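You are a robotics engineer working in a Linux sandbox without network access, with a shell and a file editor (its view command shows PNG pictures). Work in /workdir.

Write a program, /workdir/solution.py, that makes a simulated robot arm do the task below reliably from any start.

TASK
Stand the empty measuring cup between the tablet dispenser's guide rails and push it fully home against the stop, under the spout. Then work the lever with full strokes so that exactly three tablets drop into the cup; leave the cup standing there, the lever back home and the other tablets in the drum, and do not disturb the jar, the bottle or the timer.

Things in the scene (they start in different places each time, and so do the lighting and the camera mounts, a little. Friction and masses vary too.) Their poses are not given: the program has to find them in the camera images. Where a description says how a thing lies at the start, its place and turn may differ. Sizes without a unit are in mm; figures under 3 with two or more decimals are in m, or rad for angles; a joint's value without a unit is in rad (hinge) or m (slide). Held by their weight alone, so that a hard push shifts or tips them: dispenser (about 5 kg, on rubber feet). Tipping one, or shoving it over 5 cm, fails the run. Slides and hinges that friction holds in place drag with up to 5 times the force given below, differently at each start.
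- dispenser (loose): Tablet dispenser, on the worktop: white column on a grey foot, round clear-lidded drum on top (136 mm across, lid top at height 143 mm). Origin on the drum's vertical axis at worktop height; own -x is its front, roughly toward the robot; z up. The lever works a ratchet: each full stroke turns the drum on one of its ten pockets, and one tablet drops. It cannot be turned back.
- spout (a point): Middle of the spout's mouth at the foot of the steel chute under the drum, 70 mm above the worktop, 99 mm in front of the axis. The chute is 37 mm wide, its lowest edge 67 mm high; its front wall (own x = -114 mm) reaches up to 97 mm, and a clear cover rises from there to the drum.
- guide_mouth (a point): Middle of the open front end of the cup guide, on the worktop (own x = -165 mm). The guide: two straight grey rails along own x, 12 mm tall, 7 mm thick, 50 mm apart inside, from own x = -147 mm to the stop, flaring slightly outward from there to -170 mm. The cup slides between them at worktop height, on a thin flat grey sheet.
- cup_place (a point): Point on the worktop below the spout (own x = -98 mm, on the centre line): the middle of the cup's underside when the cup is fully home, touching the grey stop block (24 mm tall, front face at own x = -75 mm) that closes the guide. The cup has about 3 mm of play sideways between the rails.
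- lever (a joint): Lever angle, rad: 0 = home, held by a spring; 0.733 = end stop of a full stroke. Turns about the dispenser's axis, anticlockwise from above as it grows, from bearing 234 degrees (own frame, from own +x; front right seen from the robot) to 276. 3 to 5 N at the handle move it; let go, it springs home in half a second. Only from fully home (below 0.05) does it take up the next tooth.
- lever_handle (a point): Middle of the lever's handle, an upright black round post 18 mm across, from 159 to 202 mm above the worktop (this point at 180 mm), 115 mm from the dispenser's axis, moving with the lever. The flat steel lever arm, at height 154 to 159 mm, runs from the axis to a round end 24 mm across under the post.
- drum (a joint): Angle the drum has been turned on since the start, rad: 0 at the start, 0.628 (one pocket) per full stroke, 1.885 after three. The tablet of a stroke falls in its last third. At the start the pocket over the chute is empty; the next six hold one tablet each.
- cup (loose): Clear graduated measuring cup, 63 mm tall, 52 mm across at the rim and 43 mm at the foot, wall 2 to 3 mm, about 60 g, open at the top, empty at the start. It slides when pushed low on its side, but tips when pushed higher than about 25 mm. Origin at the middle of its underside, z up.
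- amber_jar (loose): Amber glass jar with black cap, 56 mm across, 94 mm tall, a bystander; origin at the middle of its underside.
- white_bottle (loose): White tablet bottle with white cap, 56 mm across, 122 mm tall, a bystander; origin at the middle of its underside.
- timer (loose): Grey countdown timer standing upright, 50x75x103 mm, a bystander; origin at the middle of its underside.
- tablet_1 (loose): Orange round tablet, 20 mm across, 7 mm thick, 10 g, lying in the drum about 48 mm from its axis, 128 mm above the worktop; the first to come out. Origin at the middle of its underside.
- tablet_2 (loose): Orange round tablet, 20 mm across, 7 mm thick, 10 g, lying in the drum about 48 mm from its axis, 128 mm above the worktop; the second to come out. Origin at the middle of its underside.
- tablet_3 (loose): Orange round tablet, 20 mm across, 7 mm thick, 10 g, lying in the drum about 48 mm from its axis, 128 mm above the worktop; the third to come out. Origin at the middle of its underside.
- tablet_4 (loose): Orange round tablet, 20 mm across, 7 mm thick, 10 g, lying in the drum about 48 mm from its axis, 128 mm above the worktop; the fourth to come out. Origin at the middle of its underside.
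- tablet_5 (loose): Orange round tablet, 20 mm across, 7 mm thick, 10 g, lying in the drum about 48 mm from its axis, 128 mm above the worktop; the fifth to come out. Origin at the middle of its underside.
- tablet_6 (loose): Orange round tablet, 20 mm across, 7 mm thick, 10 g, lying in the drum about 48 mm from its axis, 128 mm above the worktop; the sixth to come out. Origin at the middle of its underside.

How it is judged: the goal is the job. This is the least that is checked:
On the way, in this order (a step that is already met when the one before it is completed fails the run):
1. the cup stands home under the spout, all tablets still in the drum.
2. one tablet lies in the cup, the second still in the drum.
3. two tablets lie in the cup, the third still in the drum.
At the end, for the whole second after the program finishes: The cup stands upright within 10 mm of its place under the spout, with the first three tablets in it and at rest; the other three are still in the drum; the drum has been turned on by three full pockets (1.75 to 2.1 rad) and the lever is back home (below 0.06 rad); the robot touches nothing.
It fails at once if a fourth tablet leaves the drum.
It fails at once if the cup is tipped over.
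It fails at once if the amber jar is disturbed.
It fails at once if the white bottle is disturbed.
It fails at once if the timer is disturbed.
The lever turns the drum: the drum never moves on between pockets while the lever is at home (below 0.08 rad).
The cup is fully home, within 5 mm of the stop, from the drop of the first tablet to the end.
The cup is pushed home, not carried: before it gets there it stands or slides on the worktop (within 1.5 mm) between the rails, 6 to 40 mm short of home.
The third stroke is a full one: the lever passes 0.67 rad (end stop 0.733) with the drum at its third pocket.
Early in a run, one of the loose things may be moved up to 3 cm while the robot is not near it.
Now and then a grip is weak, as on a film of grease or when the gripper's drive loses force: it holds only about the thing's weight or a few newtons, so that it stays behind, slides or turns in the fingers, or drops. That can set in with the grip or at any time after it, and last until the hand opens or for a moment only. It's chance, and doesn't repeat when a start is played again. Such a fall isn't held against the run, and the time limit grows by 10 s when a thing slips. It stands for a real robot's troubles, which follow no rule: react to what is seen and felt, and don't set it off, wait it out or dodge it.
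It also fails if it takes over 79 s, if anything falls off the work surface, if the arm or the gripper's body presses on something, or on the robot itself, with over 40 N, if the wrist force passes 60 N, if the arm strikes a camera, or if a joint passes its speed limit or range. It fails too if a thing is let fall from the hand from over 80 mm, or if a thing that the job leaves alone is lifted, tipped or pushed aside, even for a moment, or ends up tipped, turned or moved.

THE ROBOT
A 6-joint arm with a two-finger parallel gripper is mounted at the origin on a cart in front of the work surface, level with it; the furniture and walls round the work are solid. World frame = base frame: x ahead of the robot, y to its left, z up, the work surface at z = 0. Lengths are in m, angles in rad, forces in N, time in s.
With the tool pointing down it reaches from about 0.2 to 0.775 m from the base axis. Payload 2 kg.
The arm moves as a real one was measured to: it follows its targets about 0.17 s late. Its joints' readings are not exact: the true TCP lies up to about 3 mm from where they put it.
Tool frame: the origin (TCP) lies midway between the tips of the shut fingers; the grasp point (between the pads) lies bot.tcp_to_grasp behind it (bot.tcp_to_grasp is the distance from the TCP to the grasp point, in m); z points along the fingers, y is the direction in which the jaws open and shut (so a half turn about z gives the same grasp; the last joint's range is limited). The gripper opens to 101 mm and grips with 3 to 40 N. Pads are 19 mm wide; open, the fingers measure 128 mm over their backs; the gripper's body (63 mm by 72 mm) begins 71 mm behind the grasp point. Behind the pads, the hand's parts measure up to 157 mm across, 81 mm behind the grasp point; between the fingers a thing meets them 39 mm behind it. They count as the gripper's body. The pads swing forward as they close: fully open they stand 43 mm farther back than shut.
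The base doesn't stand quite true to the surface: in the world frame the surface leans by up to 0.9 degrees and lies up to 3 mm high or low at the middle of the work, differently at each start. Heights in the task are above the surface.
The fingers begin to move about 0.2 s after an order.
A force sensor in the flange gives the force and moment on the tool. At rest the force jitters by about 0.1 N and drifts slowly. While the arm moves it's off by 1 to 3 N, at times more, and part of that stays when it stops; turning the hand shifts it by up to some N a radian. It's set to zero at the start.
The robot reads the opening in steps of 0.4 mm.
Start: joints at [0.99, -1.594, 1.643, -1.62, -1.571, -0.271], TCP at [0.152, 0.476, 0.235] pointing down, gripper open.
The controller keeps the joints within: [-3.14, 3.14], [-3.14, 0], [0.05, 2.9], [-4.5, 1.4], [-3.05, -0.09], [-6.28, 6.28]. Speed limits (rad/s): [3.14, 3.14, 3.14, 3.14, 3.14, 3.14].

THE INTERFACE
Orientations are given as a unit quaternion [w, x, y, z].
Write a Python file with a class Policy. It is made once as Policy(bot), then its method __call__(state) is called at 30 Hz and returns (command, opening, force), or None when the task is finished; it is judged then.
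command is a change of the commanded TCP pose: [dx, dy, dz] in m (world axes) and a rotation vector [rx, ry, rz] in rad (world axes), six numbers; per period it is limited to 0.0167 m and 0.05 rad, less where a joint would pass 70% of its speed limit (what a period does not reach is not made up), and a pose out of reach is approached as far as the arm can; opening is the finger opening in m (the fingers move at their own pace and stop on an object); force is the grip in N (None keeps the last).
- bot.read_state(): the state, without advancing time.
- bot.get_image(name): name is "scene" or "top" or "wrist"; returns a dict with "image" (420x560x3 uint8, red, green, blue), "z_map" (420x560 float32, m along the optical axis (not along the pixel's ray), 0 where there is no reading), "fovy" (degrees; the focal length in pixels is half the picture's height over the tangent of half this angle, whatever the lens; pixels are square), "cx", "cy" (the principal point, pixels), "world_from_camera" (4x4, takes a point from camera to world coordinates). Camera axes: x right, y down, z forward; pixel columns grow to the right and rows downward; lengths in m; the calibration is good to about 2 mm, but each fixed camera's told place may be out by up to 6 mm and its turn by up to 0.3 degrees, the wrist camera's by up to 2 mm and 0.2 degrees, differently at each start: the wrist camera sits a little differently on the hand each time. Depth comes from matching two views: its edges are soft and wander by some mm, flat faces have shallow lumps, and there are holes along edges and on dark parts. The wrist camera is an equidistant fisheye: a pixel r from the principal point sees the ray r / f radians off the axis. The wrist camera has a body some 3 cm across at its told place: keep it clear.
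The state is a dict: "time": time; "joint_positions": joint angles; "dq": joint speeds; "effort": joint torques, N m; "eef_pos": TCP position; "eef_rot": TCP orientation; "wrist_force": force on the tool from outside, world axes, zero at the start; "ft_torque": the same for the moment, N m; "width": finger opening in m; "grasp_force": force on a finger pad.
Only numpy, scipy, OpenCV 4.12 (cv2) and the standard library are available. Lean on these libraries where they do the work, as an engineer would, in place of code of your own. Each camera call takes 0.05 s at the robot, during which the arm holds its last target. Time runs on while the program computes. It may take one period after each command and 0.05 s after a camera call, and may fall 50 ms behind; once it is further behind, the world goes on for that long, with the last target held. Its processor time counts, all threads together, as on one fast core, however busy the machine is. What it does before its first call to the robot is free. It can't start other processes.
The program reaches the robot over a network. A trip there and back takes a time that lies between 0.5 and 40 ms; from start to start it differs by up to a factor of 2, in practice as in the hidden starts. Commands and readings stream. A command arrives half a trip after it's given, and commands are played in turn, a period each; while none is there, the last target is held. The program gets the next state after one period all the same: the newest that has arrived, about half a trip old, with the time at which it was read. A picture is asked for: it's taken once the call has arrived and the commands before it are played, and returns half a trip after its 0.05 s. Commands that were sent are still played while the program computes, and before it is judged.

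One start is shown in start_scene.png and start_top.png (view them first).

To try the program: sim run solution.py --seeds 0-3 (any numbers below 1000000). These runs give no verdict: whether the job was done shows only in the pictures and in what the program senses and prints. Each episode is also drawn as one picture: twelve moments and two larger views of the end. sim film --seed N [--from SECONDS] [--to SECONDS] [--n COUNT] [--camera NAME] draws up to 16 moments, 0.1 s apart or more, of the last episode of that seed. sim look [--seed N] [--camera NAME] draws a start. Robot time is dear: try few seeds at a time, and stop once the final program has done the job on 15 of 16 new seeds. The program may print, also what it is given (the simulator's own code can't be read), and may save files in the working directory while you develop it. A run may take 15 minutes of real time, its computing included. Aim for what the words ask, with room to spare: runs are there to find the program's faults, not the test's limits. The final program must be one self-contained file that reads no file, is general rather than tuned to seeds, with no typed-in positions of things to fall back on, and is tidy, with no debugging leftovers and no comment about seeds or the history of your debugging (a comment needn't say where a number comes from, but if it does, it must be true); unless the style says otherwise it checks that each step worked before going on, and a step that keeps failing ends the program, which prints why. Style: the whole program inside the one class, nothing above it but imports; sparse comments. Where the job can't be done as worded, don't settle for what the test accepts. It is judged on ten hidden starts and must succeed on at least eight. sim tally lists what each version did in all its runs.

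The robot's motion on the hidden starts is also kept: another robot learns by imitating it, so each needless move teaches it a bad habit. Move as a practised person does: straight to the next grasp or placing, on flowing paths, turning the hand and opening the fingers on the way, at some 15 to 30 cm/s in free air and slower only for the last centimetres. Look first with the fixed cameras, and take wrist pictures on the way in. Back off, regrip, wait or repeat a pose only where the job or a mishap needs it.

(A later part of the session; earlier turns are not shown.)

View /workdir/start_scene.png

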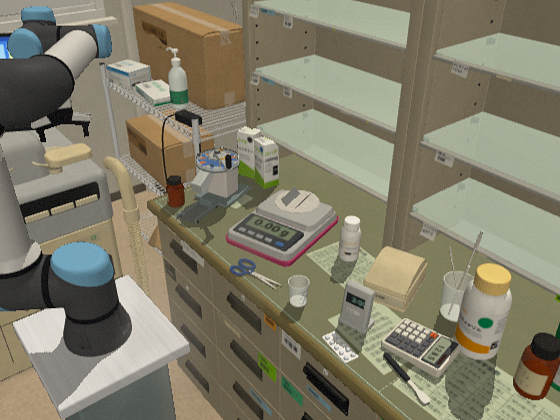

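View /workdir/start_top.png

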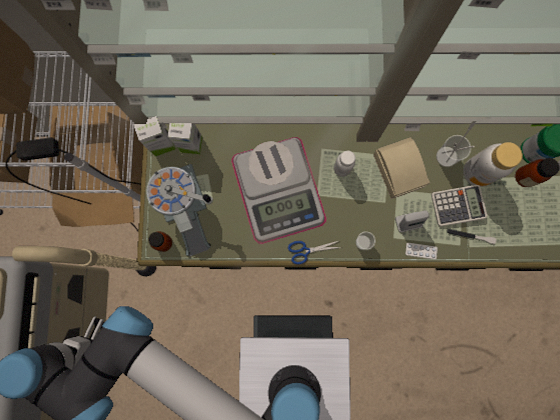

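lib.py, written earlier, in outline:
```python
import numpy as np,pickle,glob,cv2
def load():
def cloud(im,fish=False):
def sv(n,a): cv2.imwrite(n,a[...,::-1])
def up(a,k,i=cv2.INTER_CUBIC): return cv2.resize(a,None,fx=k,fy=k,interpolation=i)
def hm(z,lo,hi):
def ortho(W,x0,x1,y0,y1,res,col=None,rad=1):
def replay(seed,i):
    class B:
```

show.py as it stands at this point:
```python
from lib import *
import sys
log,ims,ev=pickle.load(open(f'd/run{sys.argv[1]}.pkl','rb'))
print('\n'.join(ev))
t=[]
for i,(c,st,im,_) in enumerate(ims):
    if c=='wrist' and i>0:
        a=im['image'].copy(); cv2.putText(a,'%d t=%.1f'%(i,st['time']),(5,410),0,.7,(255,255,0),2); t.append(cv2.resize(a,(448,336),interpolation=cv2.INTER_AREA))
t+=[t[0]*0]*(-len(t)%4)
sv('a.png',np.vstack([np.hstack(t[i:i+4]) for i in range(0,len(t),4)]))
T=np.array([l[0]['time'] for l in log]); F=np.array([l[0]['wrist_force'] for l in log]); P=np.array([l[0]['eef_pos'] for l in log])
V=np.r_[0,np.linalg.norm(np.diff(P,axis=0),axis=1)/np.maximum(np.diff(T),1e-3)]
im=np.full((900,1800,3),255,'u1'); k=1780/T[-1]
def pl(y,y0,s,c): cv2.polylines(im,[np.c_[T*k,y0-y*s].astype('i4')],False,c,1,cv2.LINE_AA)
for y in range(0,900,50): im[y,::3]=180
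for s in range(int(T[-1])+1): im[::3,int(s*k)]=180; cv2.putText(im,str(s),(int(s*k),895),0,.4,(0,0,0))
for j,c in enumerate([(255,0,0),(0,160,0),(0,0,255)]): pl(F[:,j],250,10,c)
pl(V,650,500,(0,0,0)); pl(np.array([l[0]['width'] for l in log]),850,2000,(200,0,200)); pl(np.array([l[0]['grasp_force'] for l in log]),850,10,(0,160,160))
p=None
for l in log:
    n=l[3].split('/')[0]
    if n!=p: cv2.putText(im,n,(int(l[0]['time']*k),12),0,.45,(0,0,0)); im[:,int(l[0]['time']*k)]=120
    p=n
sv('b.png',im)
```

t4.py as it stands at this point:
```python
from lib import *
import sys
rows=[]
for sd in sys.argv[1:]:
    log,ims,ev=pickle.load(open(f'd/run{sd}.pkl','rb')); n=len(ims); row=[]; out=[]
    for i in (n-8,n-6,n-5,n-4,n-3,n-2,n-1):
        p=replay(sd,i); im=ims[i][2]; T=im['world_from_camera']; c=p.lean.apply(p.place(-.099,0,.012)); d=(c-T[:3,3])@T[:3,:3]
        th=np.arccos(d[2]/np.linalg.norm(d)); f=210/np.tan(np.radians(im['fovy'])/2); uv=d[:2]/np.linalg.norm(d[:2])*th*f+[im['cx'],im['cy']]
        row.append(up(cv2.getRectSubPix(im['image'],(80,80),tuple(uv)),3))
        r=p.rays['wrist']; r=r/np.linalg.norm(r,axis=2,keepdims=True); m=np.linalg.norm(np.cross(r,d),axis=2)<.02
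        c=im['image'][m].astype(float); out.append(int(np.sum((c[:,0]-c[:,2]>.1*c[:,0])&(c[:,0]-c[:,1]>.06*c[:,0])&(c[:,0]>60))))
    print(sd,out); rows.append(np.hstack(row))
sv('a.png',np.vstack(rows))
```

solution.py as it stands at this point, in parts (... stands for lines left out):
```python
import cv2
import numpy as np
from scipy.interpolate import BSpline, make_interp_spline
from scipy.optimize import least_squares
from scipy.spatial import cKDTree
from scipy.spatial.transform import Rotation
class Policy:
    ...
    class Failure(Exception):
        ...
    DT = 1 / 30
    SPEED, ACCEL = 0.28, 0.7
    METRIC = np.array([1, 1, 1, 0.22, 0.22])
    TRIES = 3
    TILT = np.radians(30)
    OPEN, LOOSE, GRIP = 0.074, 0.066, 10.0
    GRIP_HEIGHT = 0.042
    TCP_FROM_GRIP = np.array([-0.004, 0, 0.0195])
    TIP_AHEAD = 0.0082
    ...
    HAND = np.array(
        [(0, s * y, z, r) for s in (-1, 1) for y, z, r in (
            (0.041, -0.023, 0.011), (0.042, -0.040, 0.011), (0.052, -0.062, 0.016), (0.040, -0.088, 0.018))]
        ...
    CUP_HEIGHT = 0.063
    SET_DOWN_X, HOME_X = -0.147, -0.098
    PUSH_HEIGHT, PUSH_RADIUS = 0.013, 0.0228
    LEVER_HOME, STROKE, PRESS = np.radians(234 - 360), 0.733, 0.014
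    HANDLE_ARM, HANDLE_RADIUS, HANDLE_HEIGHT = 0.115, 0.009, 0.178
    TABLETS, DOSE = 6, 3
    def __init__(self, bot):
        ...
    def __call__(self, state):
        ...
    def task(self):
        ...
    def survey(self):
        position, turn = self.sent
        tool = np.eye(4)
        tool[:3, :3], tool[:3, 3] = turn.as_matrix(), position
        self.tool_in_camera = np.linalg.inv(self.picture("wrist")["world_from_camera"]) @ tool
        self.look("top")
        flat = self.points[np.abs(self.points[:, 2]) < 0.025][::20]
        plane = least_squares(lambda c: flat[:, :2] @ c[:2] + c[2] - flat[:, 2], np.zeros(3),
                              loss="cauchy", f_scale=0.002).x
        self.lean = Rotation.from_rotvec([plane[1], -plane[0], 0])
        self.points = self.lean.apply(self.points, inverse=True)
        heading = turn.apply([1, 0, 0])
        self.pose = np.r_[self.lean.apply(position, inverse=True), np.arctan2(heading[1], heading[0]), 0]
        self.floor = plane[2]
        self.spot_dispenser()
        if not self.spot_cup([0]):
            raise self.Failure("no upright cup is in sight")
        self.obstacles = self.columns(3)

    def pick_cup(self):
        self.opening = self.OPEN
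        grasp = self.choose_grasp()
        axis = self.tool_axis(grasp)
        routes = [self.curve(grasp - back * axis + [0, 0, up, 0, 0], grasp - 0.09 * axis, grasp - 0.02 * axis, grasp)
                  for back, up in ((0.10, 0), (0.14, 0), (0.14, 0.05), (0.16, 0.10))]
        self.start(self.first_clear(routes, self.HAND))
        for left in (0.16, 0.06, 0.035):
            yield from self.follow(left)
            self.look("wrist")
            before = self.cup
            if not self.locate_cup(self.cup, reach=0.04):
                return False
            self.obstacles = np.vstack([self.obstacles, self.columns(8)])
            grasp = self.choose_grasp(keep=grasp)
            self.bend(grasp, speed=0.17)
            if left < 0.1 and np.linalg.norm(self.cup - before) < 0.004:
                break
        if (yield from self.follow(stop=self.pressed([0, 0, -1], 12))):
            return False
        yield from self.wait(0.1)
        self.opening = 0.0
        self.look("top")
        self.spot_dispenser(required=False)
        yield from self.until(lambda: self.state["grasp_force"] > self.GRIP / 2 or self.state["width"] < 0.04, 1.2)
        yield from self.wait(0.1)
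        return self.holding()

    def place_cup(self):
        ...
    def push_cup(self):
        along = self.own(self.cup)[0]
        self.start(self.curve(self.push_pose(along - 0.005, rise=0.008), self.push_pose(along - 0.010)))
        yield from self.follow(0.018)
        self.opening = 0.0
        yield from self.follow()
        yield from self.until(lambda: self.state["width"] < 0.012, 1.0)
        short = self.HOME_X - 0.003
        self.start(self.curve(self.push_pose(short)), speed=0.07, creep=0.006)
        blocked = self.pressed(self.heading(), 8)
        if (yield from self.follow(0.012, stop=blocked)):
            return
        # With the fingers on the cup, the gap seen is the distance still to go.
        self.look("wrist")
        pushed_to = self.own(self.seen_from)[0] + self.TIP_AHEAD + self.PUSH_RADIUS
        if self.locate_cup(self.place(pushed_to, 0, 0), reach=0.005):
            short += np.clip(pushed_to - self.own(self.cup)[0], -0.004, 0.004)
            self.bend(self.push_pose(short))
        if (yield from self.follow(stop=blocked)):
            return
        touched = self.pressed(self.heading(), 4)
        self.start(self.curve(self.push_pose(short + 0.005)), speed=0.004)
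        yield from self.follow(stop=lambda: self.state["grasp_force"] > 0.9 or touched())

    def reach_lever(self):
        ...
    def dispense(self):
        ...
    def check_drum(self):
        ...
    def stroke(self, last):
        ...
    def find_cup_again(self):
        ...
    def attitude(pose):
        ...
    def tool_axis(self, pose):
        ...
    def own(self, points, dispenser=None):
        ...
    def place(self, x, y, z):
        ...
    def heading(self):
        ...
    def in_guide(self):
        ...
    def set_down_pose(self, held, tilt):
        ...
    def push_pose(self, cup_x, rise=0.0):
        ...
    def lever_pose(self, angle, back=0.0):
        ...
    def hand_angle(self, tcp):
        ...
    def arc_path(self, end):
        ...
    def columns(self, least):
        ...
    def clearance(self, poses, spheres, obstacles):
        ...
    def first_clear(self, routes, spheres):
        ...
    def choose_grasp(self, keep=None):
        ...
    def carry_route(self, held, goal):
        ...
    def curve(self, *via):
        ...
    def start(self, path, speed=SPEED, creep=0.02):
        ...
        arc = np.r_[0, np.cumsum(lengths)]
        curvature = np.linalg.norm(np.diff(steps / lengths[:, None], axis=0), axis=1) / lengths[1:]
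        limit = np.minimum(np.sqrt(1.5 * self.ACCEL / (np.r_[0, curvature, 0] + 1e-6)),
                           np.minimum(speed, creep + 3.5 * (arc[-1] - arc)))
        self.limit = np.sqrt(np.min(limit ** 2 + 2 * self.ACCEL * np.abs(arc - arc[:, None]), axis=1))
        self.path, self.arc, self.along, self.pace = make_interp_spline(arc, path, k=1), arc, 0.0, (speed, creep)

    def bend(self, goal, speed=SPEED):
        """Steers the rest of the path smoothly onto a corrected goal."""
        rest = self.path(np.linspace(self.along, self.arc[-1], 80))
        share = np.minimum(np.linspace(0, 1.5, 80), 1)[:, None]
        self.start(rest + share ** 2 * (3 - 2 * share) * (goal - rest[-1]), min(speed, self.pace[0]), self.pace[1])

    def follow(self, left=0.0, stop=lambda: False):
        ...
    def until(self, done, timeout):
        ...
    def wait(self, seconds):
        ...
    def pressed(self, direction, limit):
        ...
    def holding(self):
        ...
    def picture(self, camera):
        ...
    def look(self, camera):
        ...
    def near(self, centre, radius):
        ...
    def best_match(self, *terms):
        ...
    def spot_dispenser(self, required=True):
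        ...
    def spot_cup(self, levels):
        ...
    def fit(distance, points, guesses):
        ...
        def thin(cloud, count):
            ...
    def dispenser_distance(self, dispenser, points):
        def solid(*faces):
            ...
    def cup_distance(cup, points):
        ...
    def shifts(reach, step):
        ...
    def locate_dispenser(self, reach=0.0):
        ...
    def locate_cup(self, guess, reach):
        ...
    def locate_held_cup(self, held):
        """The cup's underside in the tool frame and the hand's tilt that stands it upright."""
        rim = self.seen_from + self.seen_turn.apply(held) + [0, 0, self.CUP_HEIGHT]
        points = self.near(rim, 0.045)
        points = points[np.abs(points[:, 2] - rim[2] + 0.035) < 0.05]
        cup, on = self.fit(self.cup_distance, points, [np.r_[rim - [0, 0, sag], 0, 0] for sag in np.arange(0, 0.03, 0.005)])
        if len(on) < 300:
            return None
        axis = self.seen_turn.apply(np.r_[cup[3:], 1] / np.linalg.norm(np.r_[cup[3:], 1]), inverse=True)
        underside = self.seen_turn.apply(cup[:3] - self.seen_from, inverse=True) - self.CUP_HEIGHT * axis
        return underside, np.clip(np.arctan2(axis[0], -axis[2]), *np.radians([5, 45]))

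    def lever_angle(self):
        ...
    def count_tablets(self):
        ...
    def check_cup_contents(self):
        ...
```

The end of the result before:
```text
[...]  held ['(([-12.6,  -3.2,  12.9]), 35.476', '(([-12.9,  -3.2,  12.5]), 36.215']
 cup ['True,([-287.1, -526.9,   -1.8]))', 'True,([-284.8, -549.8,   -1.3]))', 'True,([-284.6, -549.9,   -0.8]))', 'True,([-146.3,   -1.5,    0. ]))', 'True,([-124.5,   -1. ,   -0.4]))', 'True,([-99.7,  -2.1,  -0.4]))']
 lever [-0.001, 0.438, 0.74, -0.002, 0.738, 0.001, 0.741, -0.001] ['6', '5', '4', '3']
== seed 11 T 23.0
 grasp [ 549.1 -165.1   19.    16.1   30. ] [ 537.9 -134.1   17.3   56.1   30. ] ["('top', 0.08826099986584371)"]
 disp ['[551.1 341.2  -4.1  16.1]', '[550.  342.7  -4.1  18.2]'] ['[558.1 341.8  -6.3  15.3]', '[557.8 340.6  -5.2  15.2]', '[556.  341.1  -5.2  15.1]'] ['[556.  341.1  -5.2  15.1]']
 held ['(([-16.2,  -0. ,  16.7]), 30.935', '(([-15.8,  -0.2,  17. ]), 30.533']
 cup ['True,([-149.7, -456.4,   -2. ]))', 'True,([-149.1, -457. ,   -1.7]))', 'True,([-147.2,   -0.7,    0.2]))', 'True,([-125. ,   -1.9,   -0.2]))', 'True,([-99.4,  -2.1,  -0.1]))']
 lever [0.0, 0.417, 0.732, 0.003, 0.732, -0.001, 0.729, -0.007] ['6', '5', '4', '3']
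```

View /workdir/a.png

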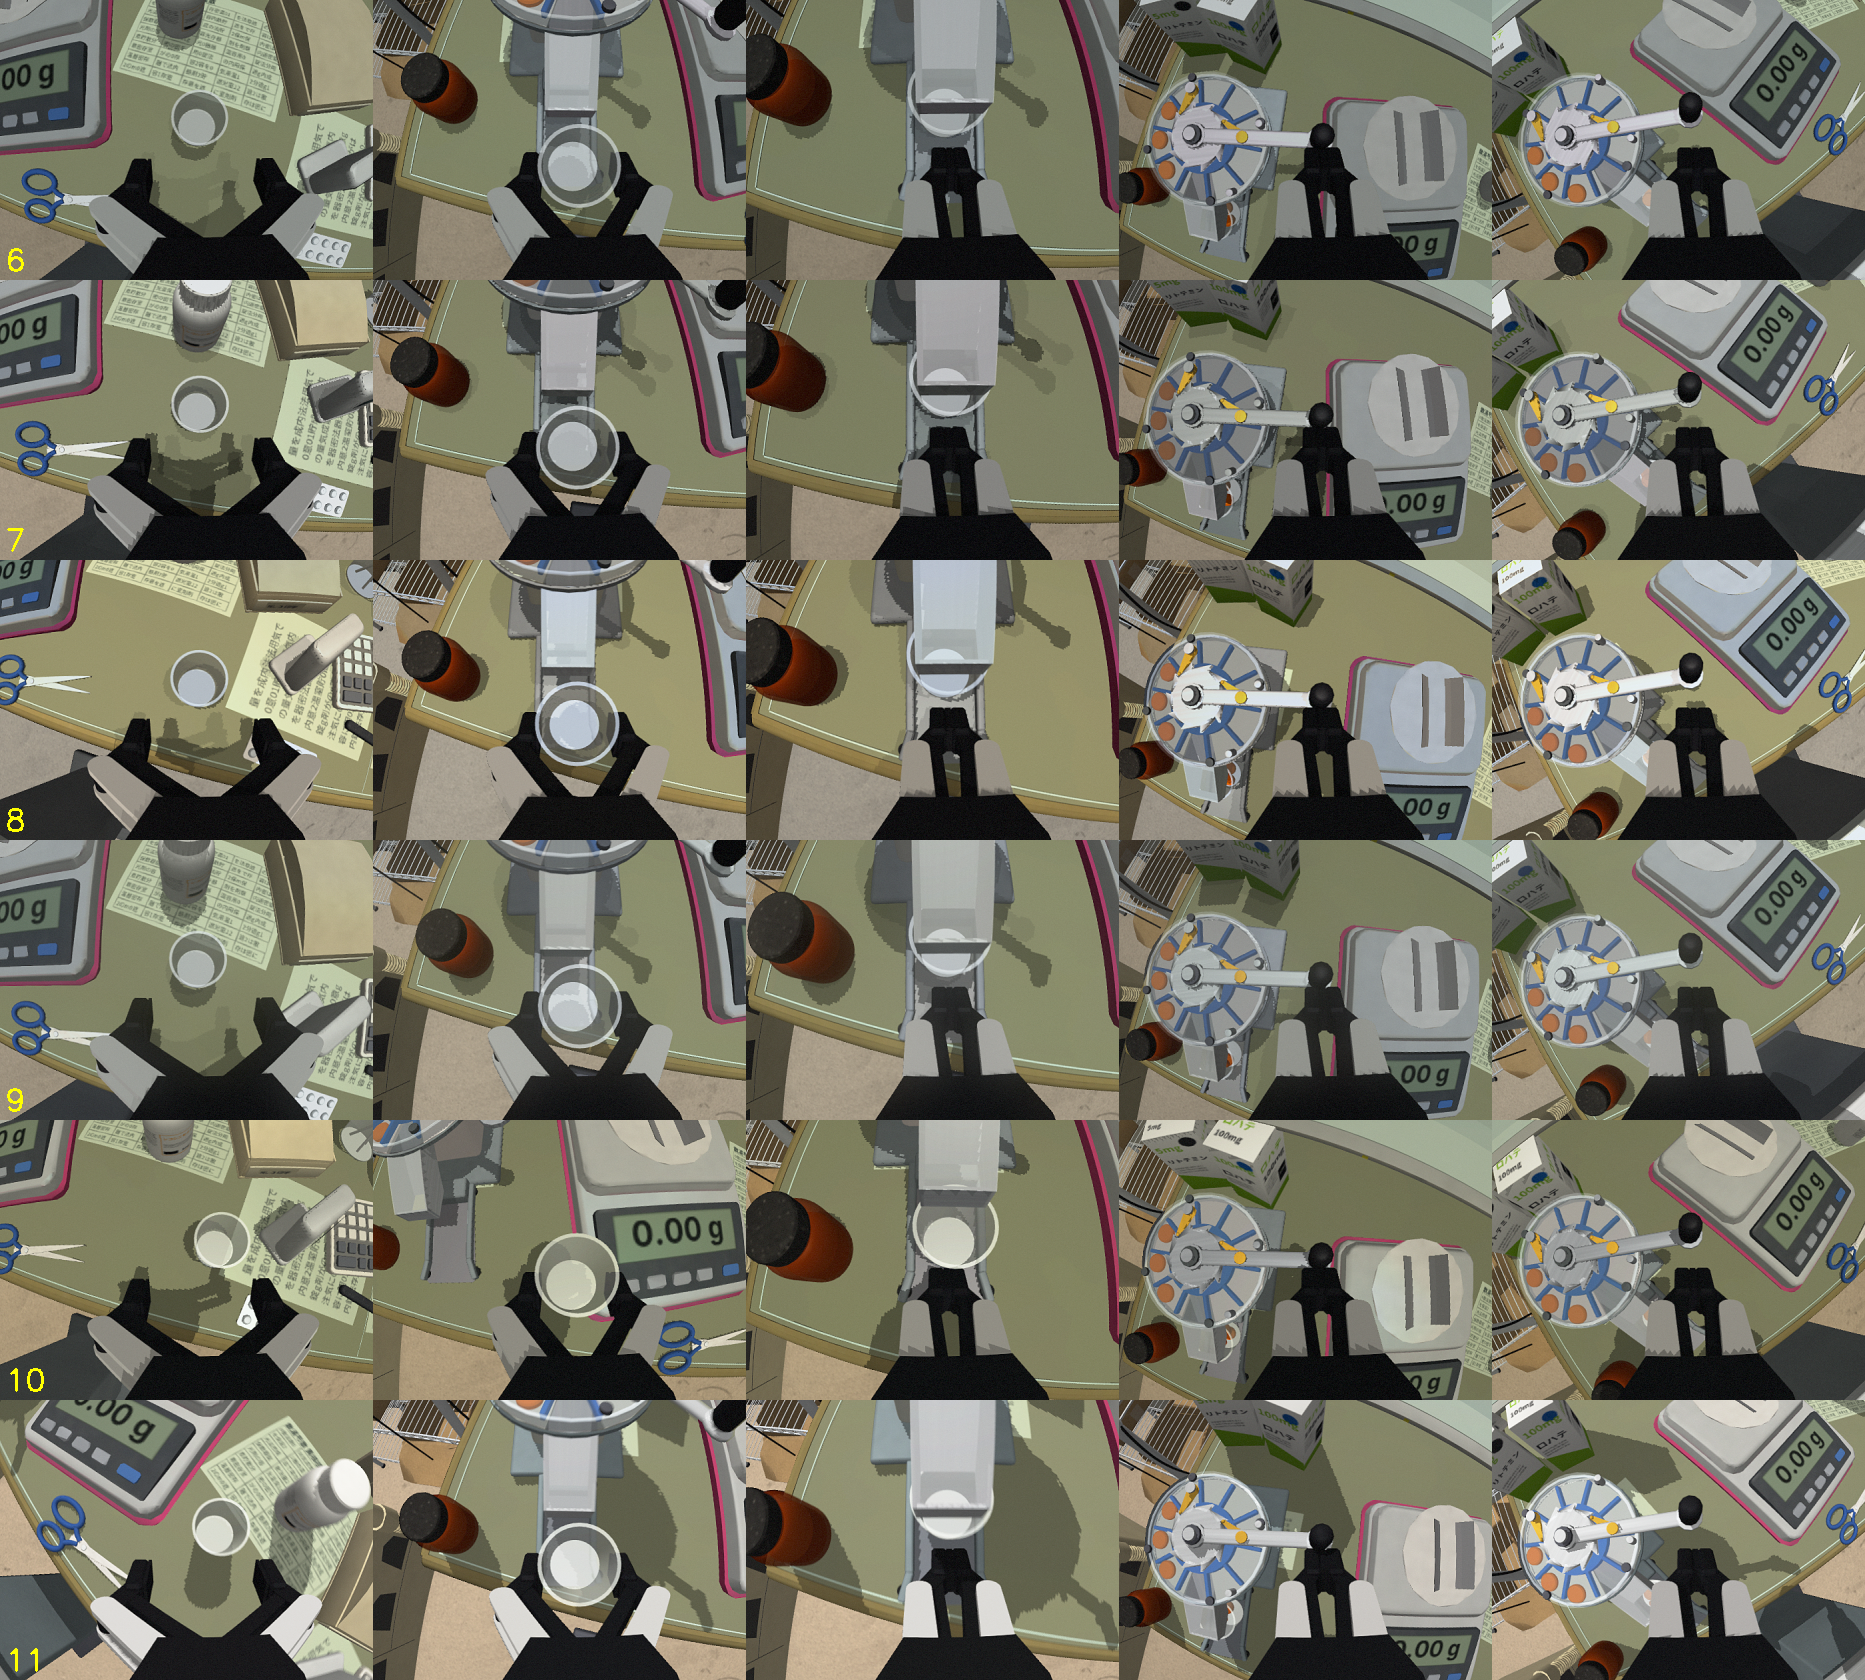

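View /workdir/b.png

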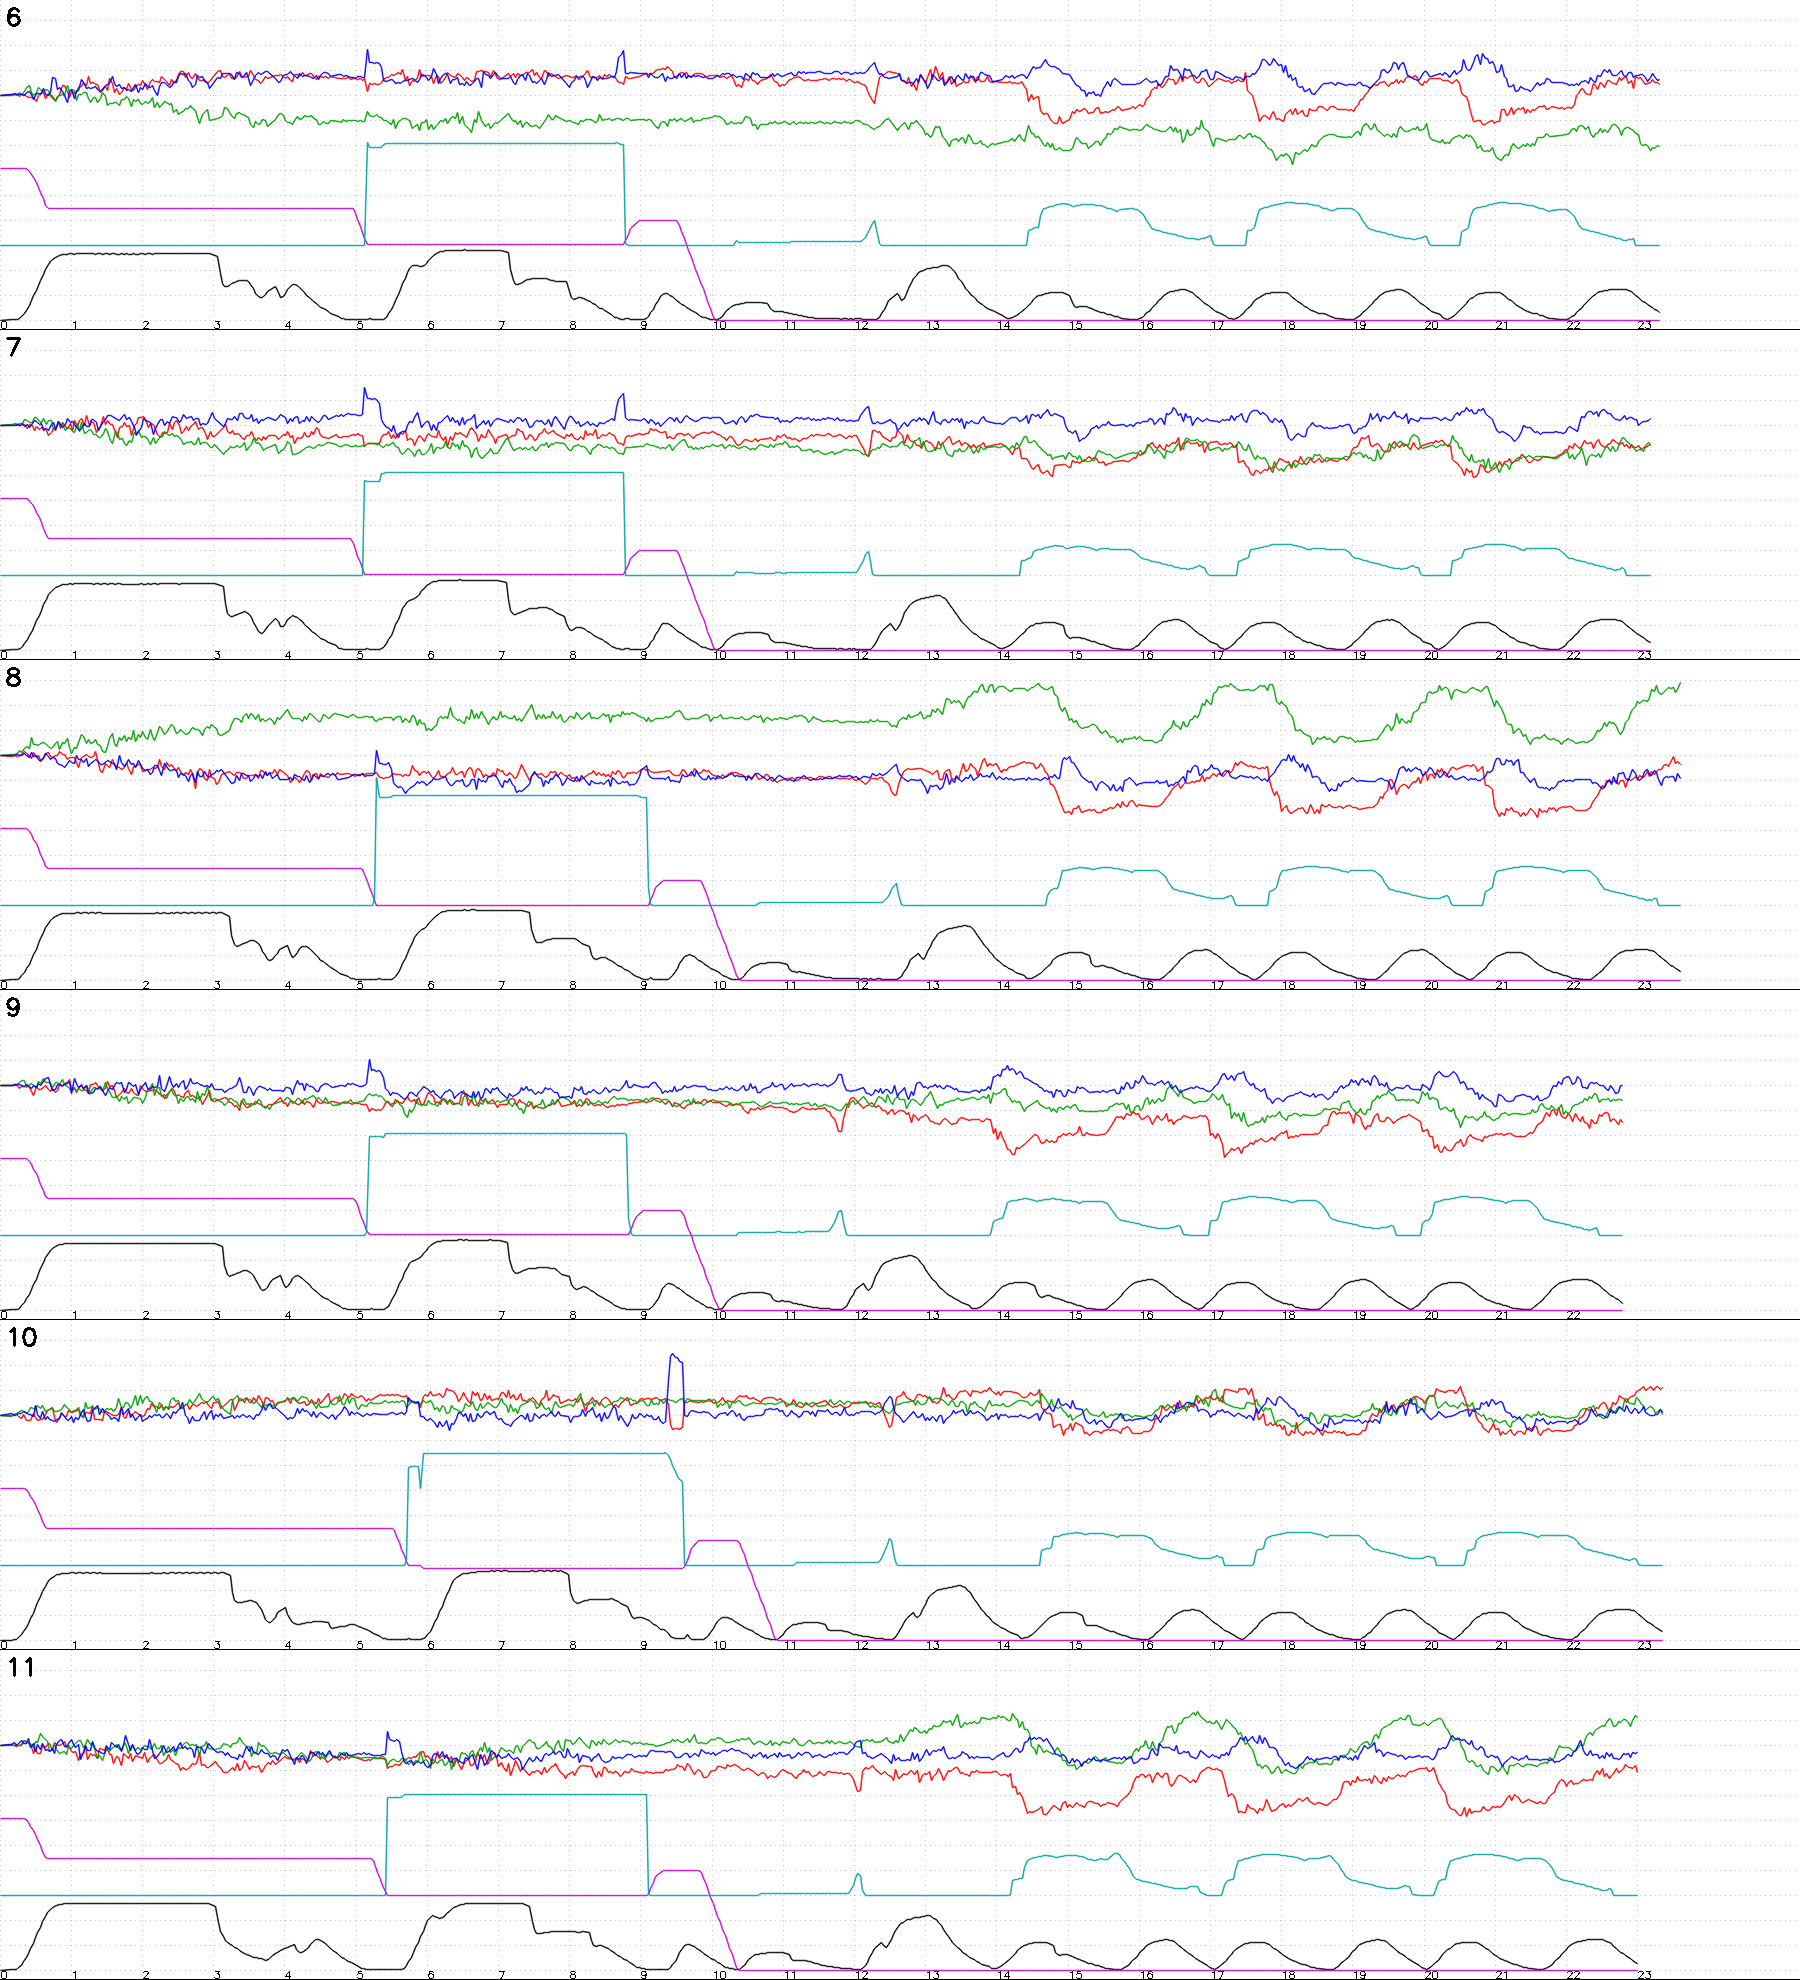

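```bash
cd /workdir; cat > t6.py <<'E'
from lib import *
import sys
from scipy.spatial.transform import Rotation as R
from scipy.spatial import cKDTree
np.set_printoptions(precision=1,suppress=True,linewidth=200)
for sd in sys.argv[1:]:
    log,ims,ev=pickle.load(open(f'd/run{sd}.pkl','rb')); out=[]; obs=[]
    top=[i for i,x in enumerate(ims) if x[0]=='top']
    for i in range(2,top[1]):
        p=replay(sd,i); c0=p.cup.copy(); p.locate_cup(c0,.04); obs.append(p.columns(8))
        out.append('t%.2f d%.0f mv%.0f'%(ims[i][1]['time'],1e3*np.linalg.norm(p.seen_from-c0),1e3*np.linalg.norm((p.cup-c0)[:2])))
    w=np.vstack(obs); c=p.cup
    p.state=ims[1][1]; p.bot.get_image=lambda n:ims[1][2]; p.look('top'); p.cup=ims[2][3]['cup']; t=p.columns(3)
    res=[]
    for o in (t,w):
        o=o[np.linalg.norm(o[:,:2]-ims[-1][3]['dispenser'][:2],axis=1)>.0]; o=o[np.linalg.norm(o[:,:2]-p.place(-.06,0,0)[:2],axis=1)>.115]; o=o[np.linalg.norm(o[:,:2]-p.place(-.068,-.093,0)[:2],axis=1)>.04]
        tr=cKDTree(o); best=(9,)
        for st,q,_,ph,_ in log:
            C=p.lean.apply(st['eef_pos']+R.from_quat(st['eef_rot'],scalar_first=True).apply(p.HAND[:,:3]),inverse=True)
            d,j=tr.query(C); d=d-p.HAND[:,3]; k=d.argmin()
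            if d[k]<best[0]: best=(d[k],st['time'],k,o[j[k]])
        res.append('%.0fmm t%.1f s%d %s'%(best[0]*1e3,best[1],best[2],best[3]*1e3))
    print(sd,out,res)
E
python3 t6.py 0 1 2 3 4 5 6 7 8 9 10 11
```

```text
0 ['t3.03 d163 mv16', 't3.85 d99 mv1'] ['46mm t4.3 s6 [ 511.3 -351.3  101.2]', '43mm t5.2 s4 [ 564.7 -291.3   46.4]']
1 ['t2.73 d163 mv27', 't3.57 d102 mv1'] ['-7mm t0.3 s6 [207.  462.8 296.6]', '32mm t4.9 s0 [489.9 -88.3  32.6]']
2 ['t2.97 d173 mv8', 't3.74 d104 mv2'] ['28mm t0.2 s5 [210.  501.1 266.3]', '36mm t5.1 s0 [567.7 -73.3  23.9]']
3 ['t3.16 d166 mv19', 't4.14 d98 mv1'] ['21mm t5.6 s0 [ 567.8 -181.    33.5]', '19mm t5.6 s4 [ 567.1 -291.9   35.2]']
4 ['t2.97 d176 mv26', 't3.85 d98 mv1'] ['4mm t0.3 s6 [206.8 478.  300. ]', '47mm t5.2 s0 [504.1 -92.2  33.2]']
5 ['t3.27 d179 mv1', 't4.06 d99 mv0'] ['7mm t0.0 s6 [213.4 482.6 284.2]', '25mm t5.5 s4 [ 567.5 -292.6   38.7]']
6 ['t2.94 d169 mv18', 't3.76 d101 mv1'] ['46mm t5.4 s0 [506.3 -88.8  46. ]', '47mm t5.2 s2 [502.3 -82.7  55.9]']
7 ['t3.02 d166 mv19', 't3.77 d97 mv3'] ['4mm t0.0 s6 [209.1 482.6 282.8]', '56mm t7.0 s4 [461.8  78.7  48.2]']
8 ['t3.11 d168 mv14', 't3.92 d98 mv1'] ['45mm t5.3 s6 [ 494.3 -351.6   78.5]', '45mm t5.3 s6 [ 495.6 -349.7   73.1]']
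9 ['t3.01 d169 mv15', 't3.83 d98 mv1'] ['31mm t4.1 s6 [ 489.5 -303.1  106.6]', '32mm t4.1 s6 [ 488.  -303.1  103.5]']
10 ['t3.13 d167 mv6', 't3.90 d100 mv23', 't4.51 d57 mv0'] ['11mm t0.0 s6 [202.6 489.4 289.7]', '25mm t5.8 s4 [ 493.2 -344.3   46.8]']
11 ['t2.93 d170 mv30', 't4.03 d94 mv1'] ['18mm t5.5 s6 [ 598.  -194.3   70.7]', '24mm t5.4 s0 [502.4 -88.3  24.9]']
```

```bash
cd /workdir; python3 - <<'E'
s=open('solution.py').read()
def rep(a,b,n=1):
    global s
    assert s.count(a)>=1,a
    s=s.replace(a,b)
rep('''        self.obstacles = self.columns(3)
''','''        columns = self.columns(3)
        self.obstacles = columns[np.linalg.norm(columns[:, :2] - self.pose[:2], axis=1) > 0.17]
''')
rep('def bend(self, goal, speed=SPEED):','def bend(self, goal, speed=SPEED, within=0.7):')
rep('"""Steers the rest of the path smoothly onto a corrected goal."""','"""Steers smoothly onto a corrected goal, within that share of the remaining path."""')
rep('np.minimum(np.linspace(0, 1.5, 80), 1)','np.minimum(np.linspace(0, 1 / within, 80), 1)')
rep('self.bend(grasp, speed=0.17)','self.bend(grasp, speed=0.17, within=0.7 if left > 0.1 else 0.45)')
rep(' - self.CUP_HEIGHT * axis\n',' - depth * axis\n')
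rep('        underside = self.seen_turn','        depth = self.CUP_HEIGHT + 0.0215 * abs(axis[1])\n        underside = self.seen_turn')
rep('speed=0.07, creep=0.006','speed=0.07, creep=0.009'); rep('speed=0.004)','speed=0.005)')
open('solution.py','w').write(s)
E
cat > fault.txt <<'E'

_B2=Policy
class Policy(_B2):
    def __call__(s,st):
        r=super().__call__(st)
        if r is None: return r
        ph=s._log[-1][3]
        if ph.startswith('place') and not hasattr(s,'_t0'): s._t0=st['time']
        if hasattr(s,'_t0') and AT<=st['time']-s._t0<AT+DUR: return r[0],0.056,r[2]
        return r
E
cat > gof.sh <<'E'
cd /workdir; (cat solution.py wrap.txt fault.txt; echo "AT=$2; DUR=$3") > dev.py; sim run dev.py --seeds $1 > last.out; cat last.out
mv $(grep -o '/workdir/d/r_.*pkl' last.out) d/run$1.pkl
E
bash gof.sh 12 -0.01 0.45; python3 show.py 12 | cut -c1-150 | head -50
```

View /workdir/a.png

View /workdir/b.png

```text
seed 12: ran (29.82 s)
  peaks (forces smoothed over 0.04 s; joint_speed as a share of its limit): {'wrist_N': 7.44, 'joint_speed': 0.45}
  printed:
    Done at 28.4 s: the cup is home and three tablets are dispensed.
    LOG /workdir/d/r_1799218823192258595.pkl
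seed 12 drawn, picture: /workdir/pics/film_32_12.png
1 run
0.00 look (62 ms) ('top', 1)
0.00 spot_dispenser (15 ms) [574.1 328.9  -2.8  17.7]
0.00 spot_cup (15 ms) True
0.00 columns (7 ms) 20496
0.00 choose_grasp (0 ms) [ 456.1 -217.2   20.3   17.7   30. ]
0.00 first_clear (0 ms) ('top', 0.21517856167061533)
2.98 look (10 ms) ('wrist', 2)
2.98 locate_cup (11 ms) (True, array([ 431.4, -210. ,   -3.6]), array([-299.5, -470.1,   -0.8]))
2.98 columns (0 ms) 1076
2.98 choose_grasp (0 ms) [ 437.3 -208.1   19.5   17.7   30. ]
3.70 look (12 ms) ('wrist', 3)
3.70 locate_cup (7 ms) (True, array([ 433.3, -209.7,   -2.9]), array([-297.6, -470.4,   -0.1]))
3.70 columns (0 ms) 1498
3.70 choose_grasp (4 ms) [ 439.2 -207.8   20.2   17.7   30. ]
4.58 look (25 ms) ('top', 4)
4.58 spot_dispenser (16 ms) [574.  328.4  -2.8  17.8]
5.21 carry_route (15 ms) ('top', 0.0748712992520657)
7.74 look (12 ms) ('wrist', 5)
7.74 spot_cup (39 ms) True
7.74 locate_cup (7 ms) (True, array([ 433.5, -210.6,   -3.6]), array([-298.7, -470.2,   -0.7]))
7.74 choose_grasp (0 ms) [ 439.5 -208.6   19.6   17.8   30. ]
7.74 first_clear (0 ms) ('top', 0.12043735079836244)
8.29 look (17 ms) ('wrist', 6)
8.29 locate_cup (16 ms) (True, array([ 433. , -212.2,   -3.4]), array([-299.6, -471.6,   -0.5]))
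8.29 columns (0 ms) 2272
8.29 choose_grasp (4 ms) [ 439.  -210.2   19.8   17.8   30. ]
9.11 look (13 ms) ('wrist', 7)
9.11 locate_cup (8 ms) (True, array([ 433.8, -211.8,   -3. ]), array([-298.8, -471.4,   -0.2]))
9.11 columns (3 ms) 1450
9.11 choose_grasp (0 ms) [ 439.8 -209.9   20.1   17.8   30. ]
9.96 look (33 ms) ('top', 8)
9.96 spot_dispenser (15 ms) [574.  331.3  -2.8  20.3]
10.57 carry_route (14 ms) ('top', 0.0748001263385083)
12.34 look (13 ms) ('wrist', 9)
12.34 locate_dispenser (15 ms) [573.  326.7  -3.9  16.2]
12.34 locate_held_cup (7 ms) (array([-17.2,  -1.9,  16.4]), 30.16761733499753)
13.19 look (17 ms) ('wrist', 10)
13.19 locate_dispenser (7 ms) [572.9 326.5  -3.3  16.3]
13.19 locate_held_cup (7 ms) (array([-17.3,  -1.6,  16.2]), 30.07682080760185)
14.24 look (18 ms) ('wrist', 11)
14.24 locate_cup (7 ms) (True, array([431.9, 285.2,  -2.8]), array([-146.9,   -0.1,    0.4]))
16.09 look (13 ms) ('wrist', 12)
16.09 locate_cup (8 ms) (True, array([457.5, 290.8,  -3.3]), array([-120.8,   -1.9,   -0.1]))
17.54 look (12 ms) ('wrist', 13)
17.54 locate_cup (7 ms) (True, array([477.9, 296.8,  -3.4]), array([-99.5,  -1.9,  -0.1]))
19.03 look (11 ms) ('wrist', 14)
19.03 locate_dispenser (11 ms) [571.1 326.6  -3.2  16.7]
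19.03 lever_angle (8 ms) -0.004188203061704421
19.03 count_tablets (4 ms) 6
19.95 look (13 ms) ('wrist', 15)
```

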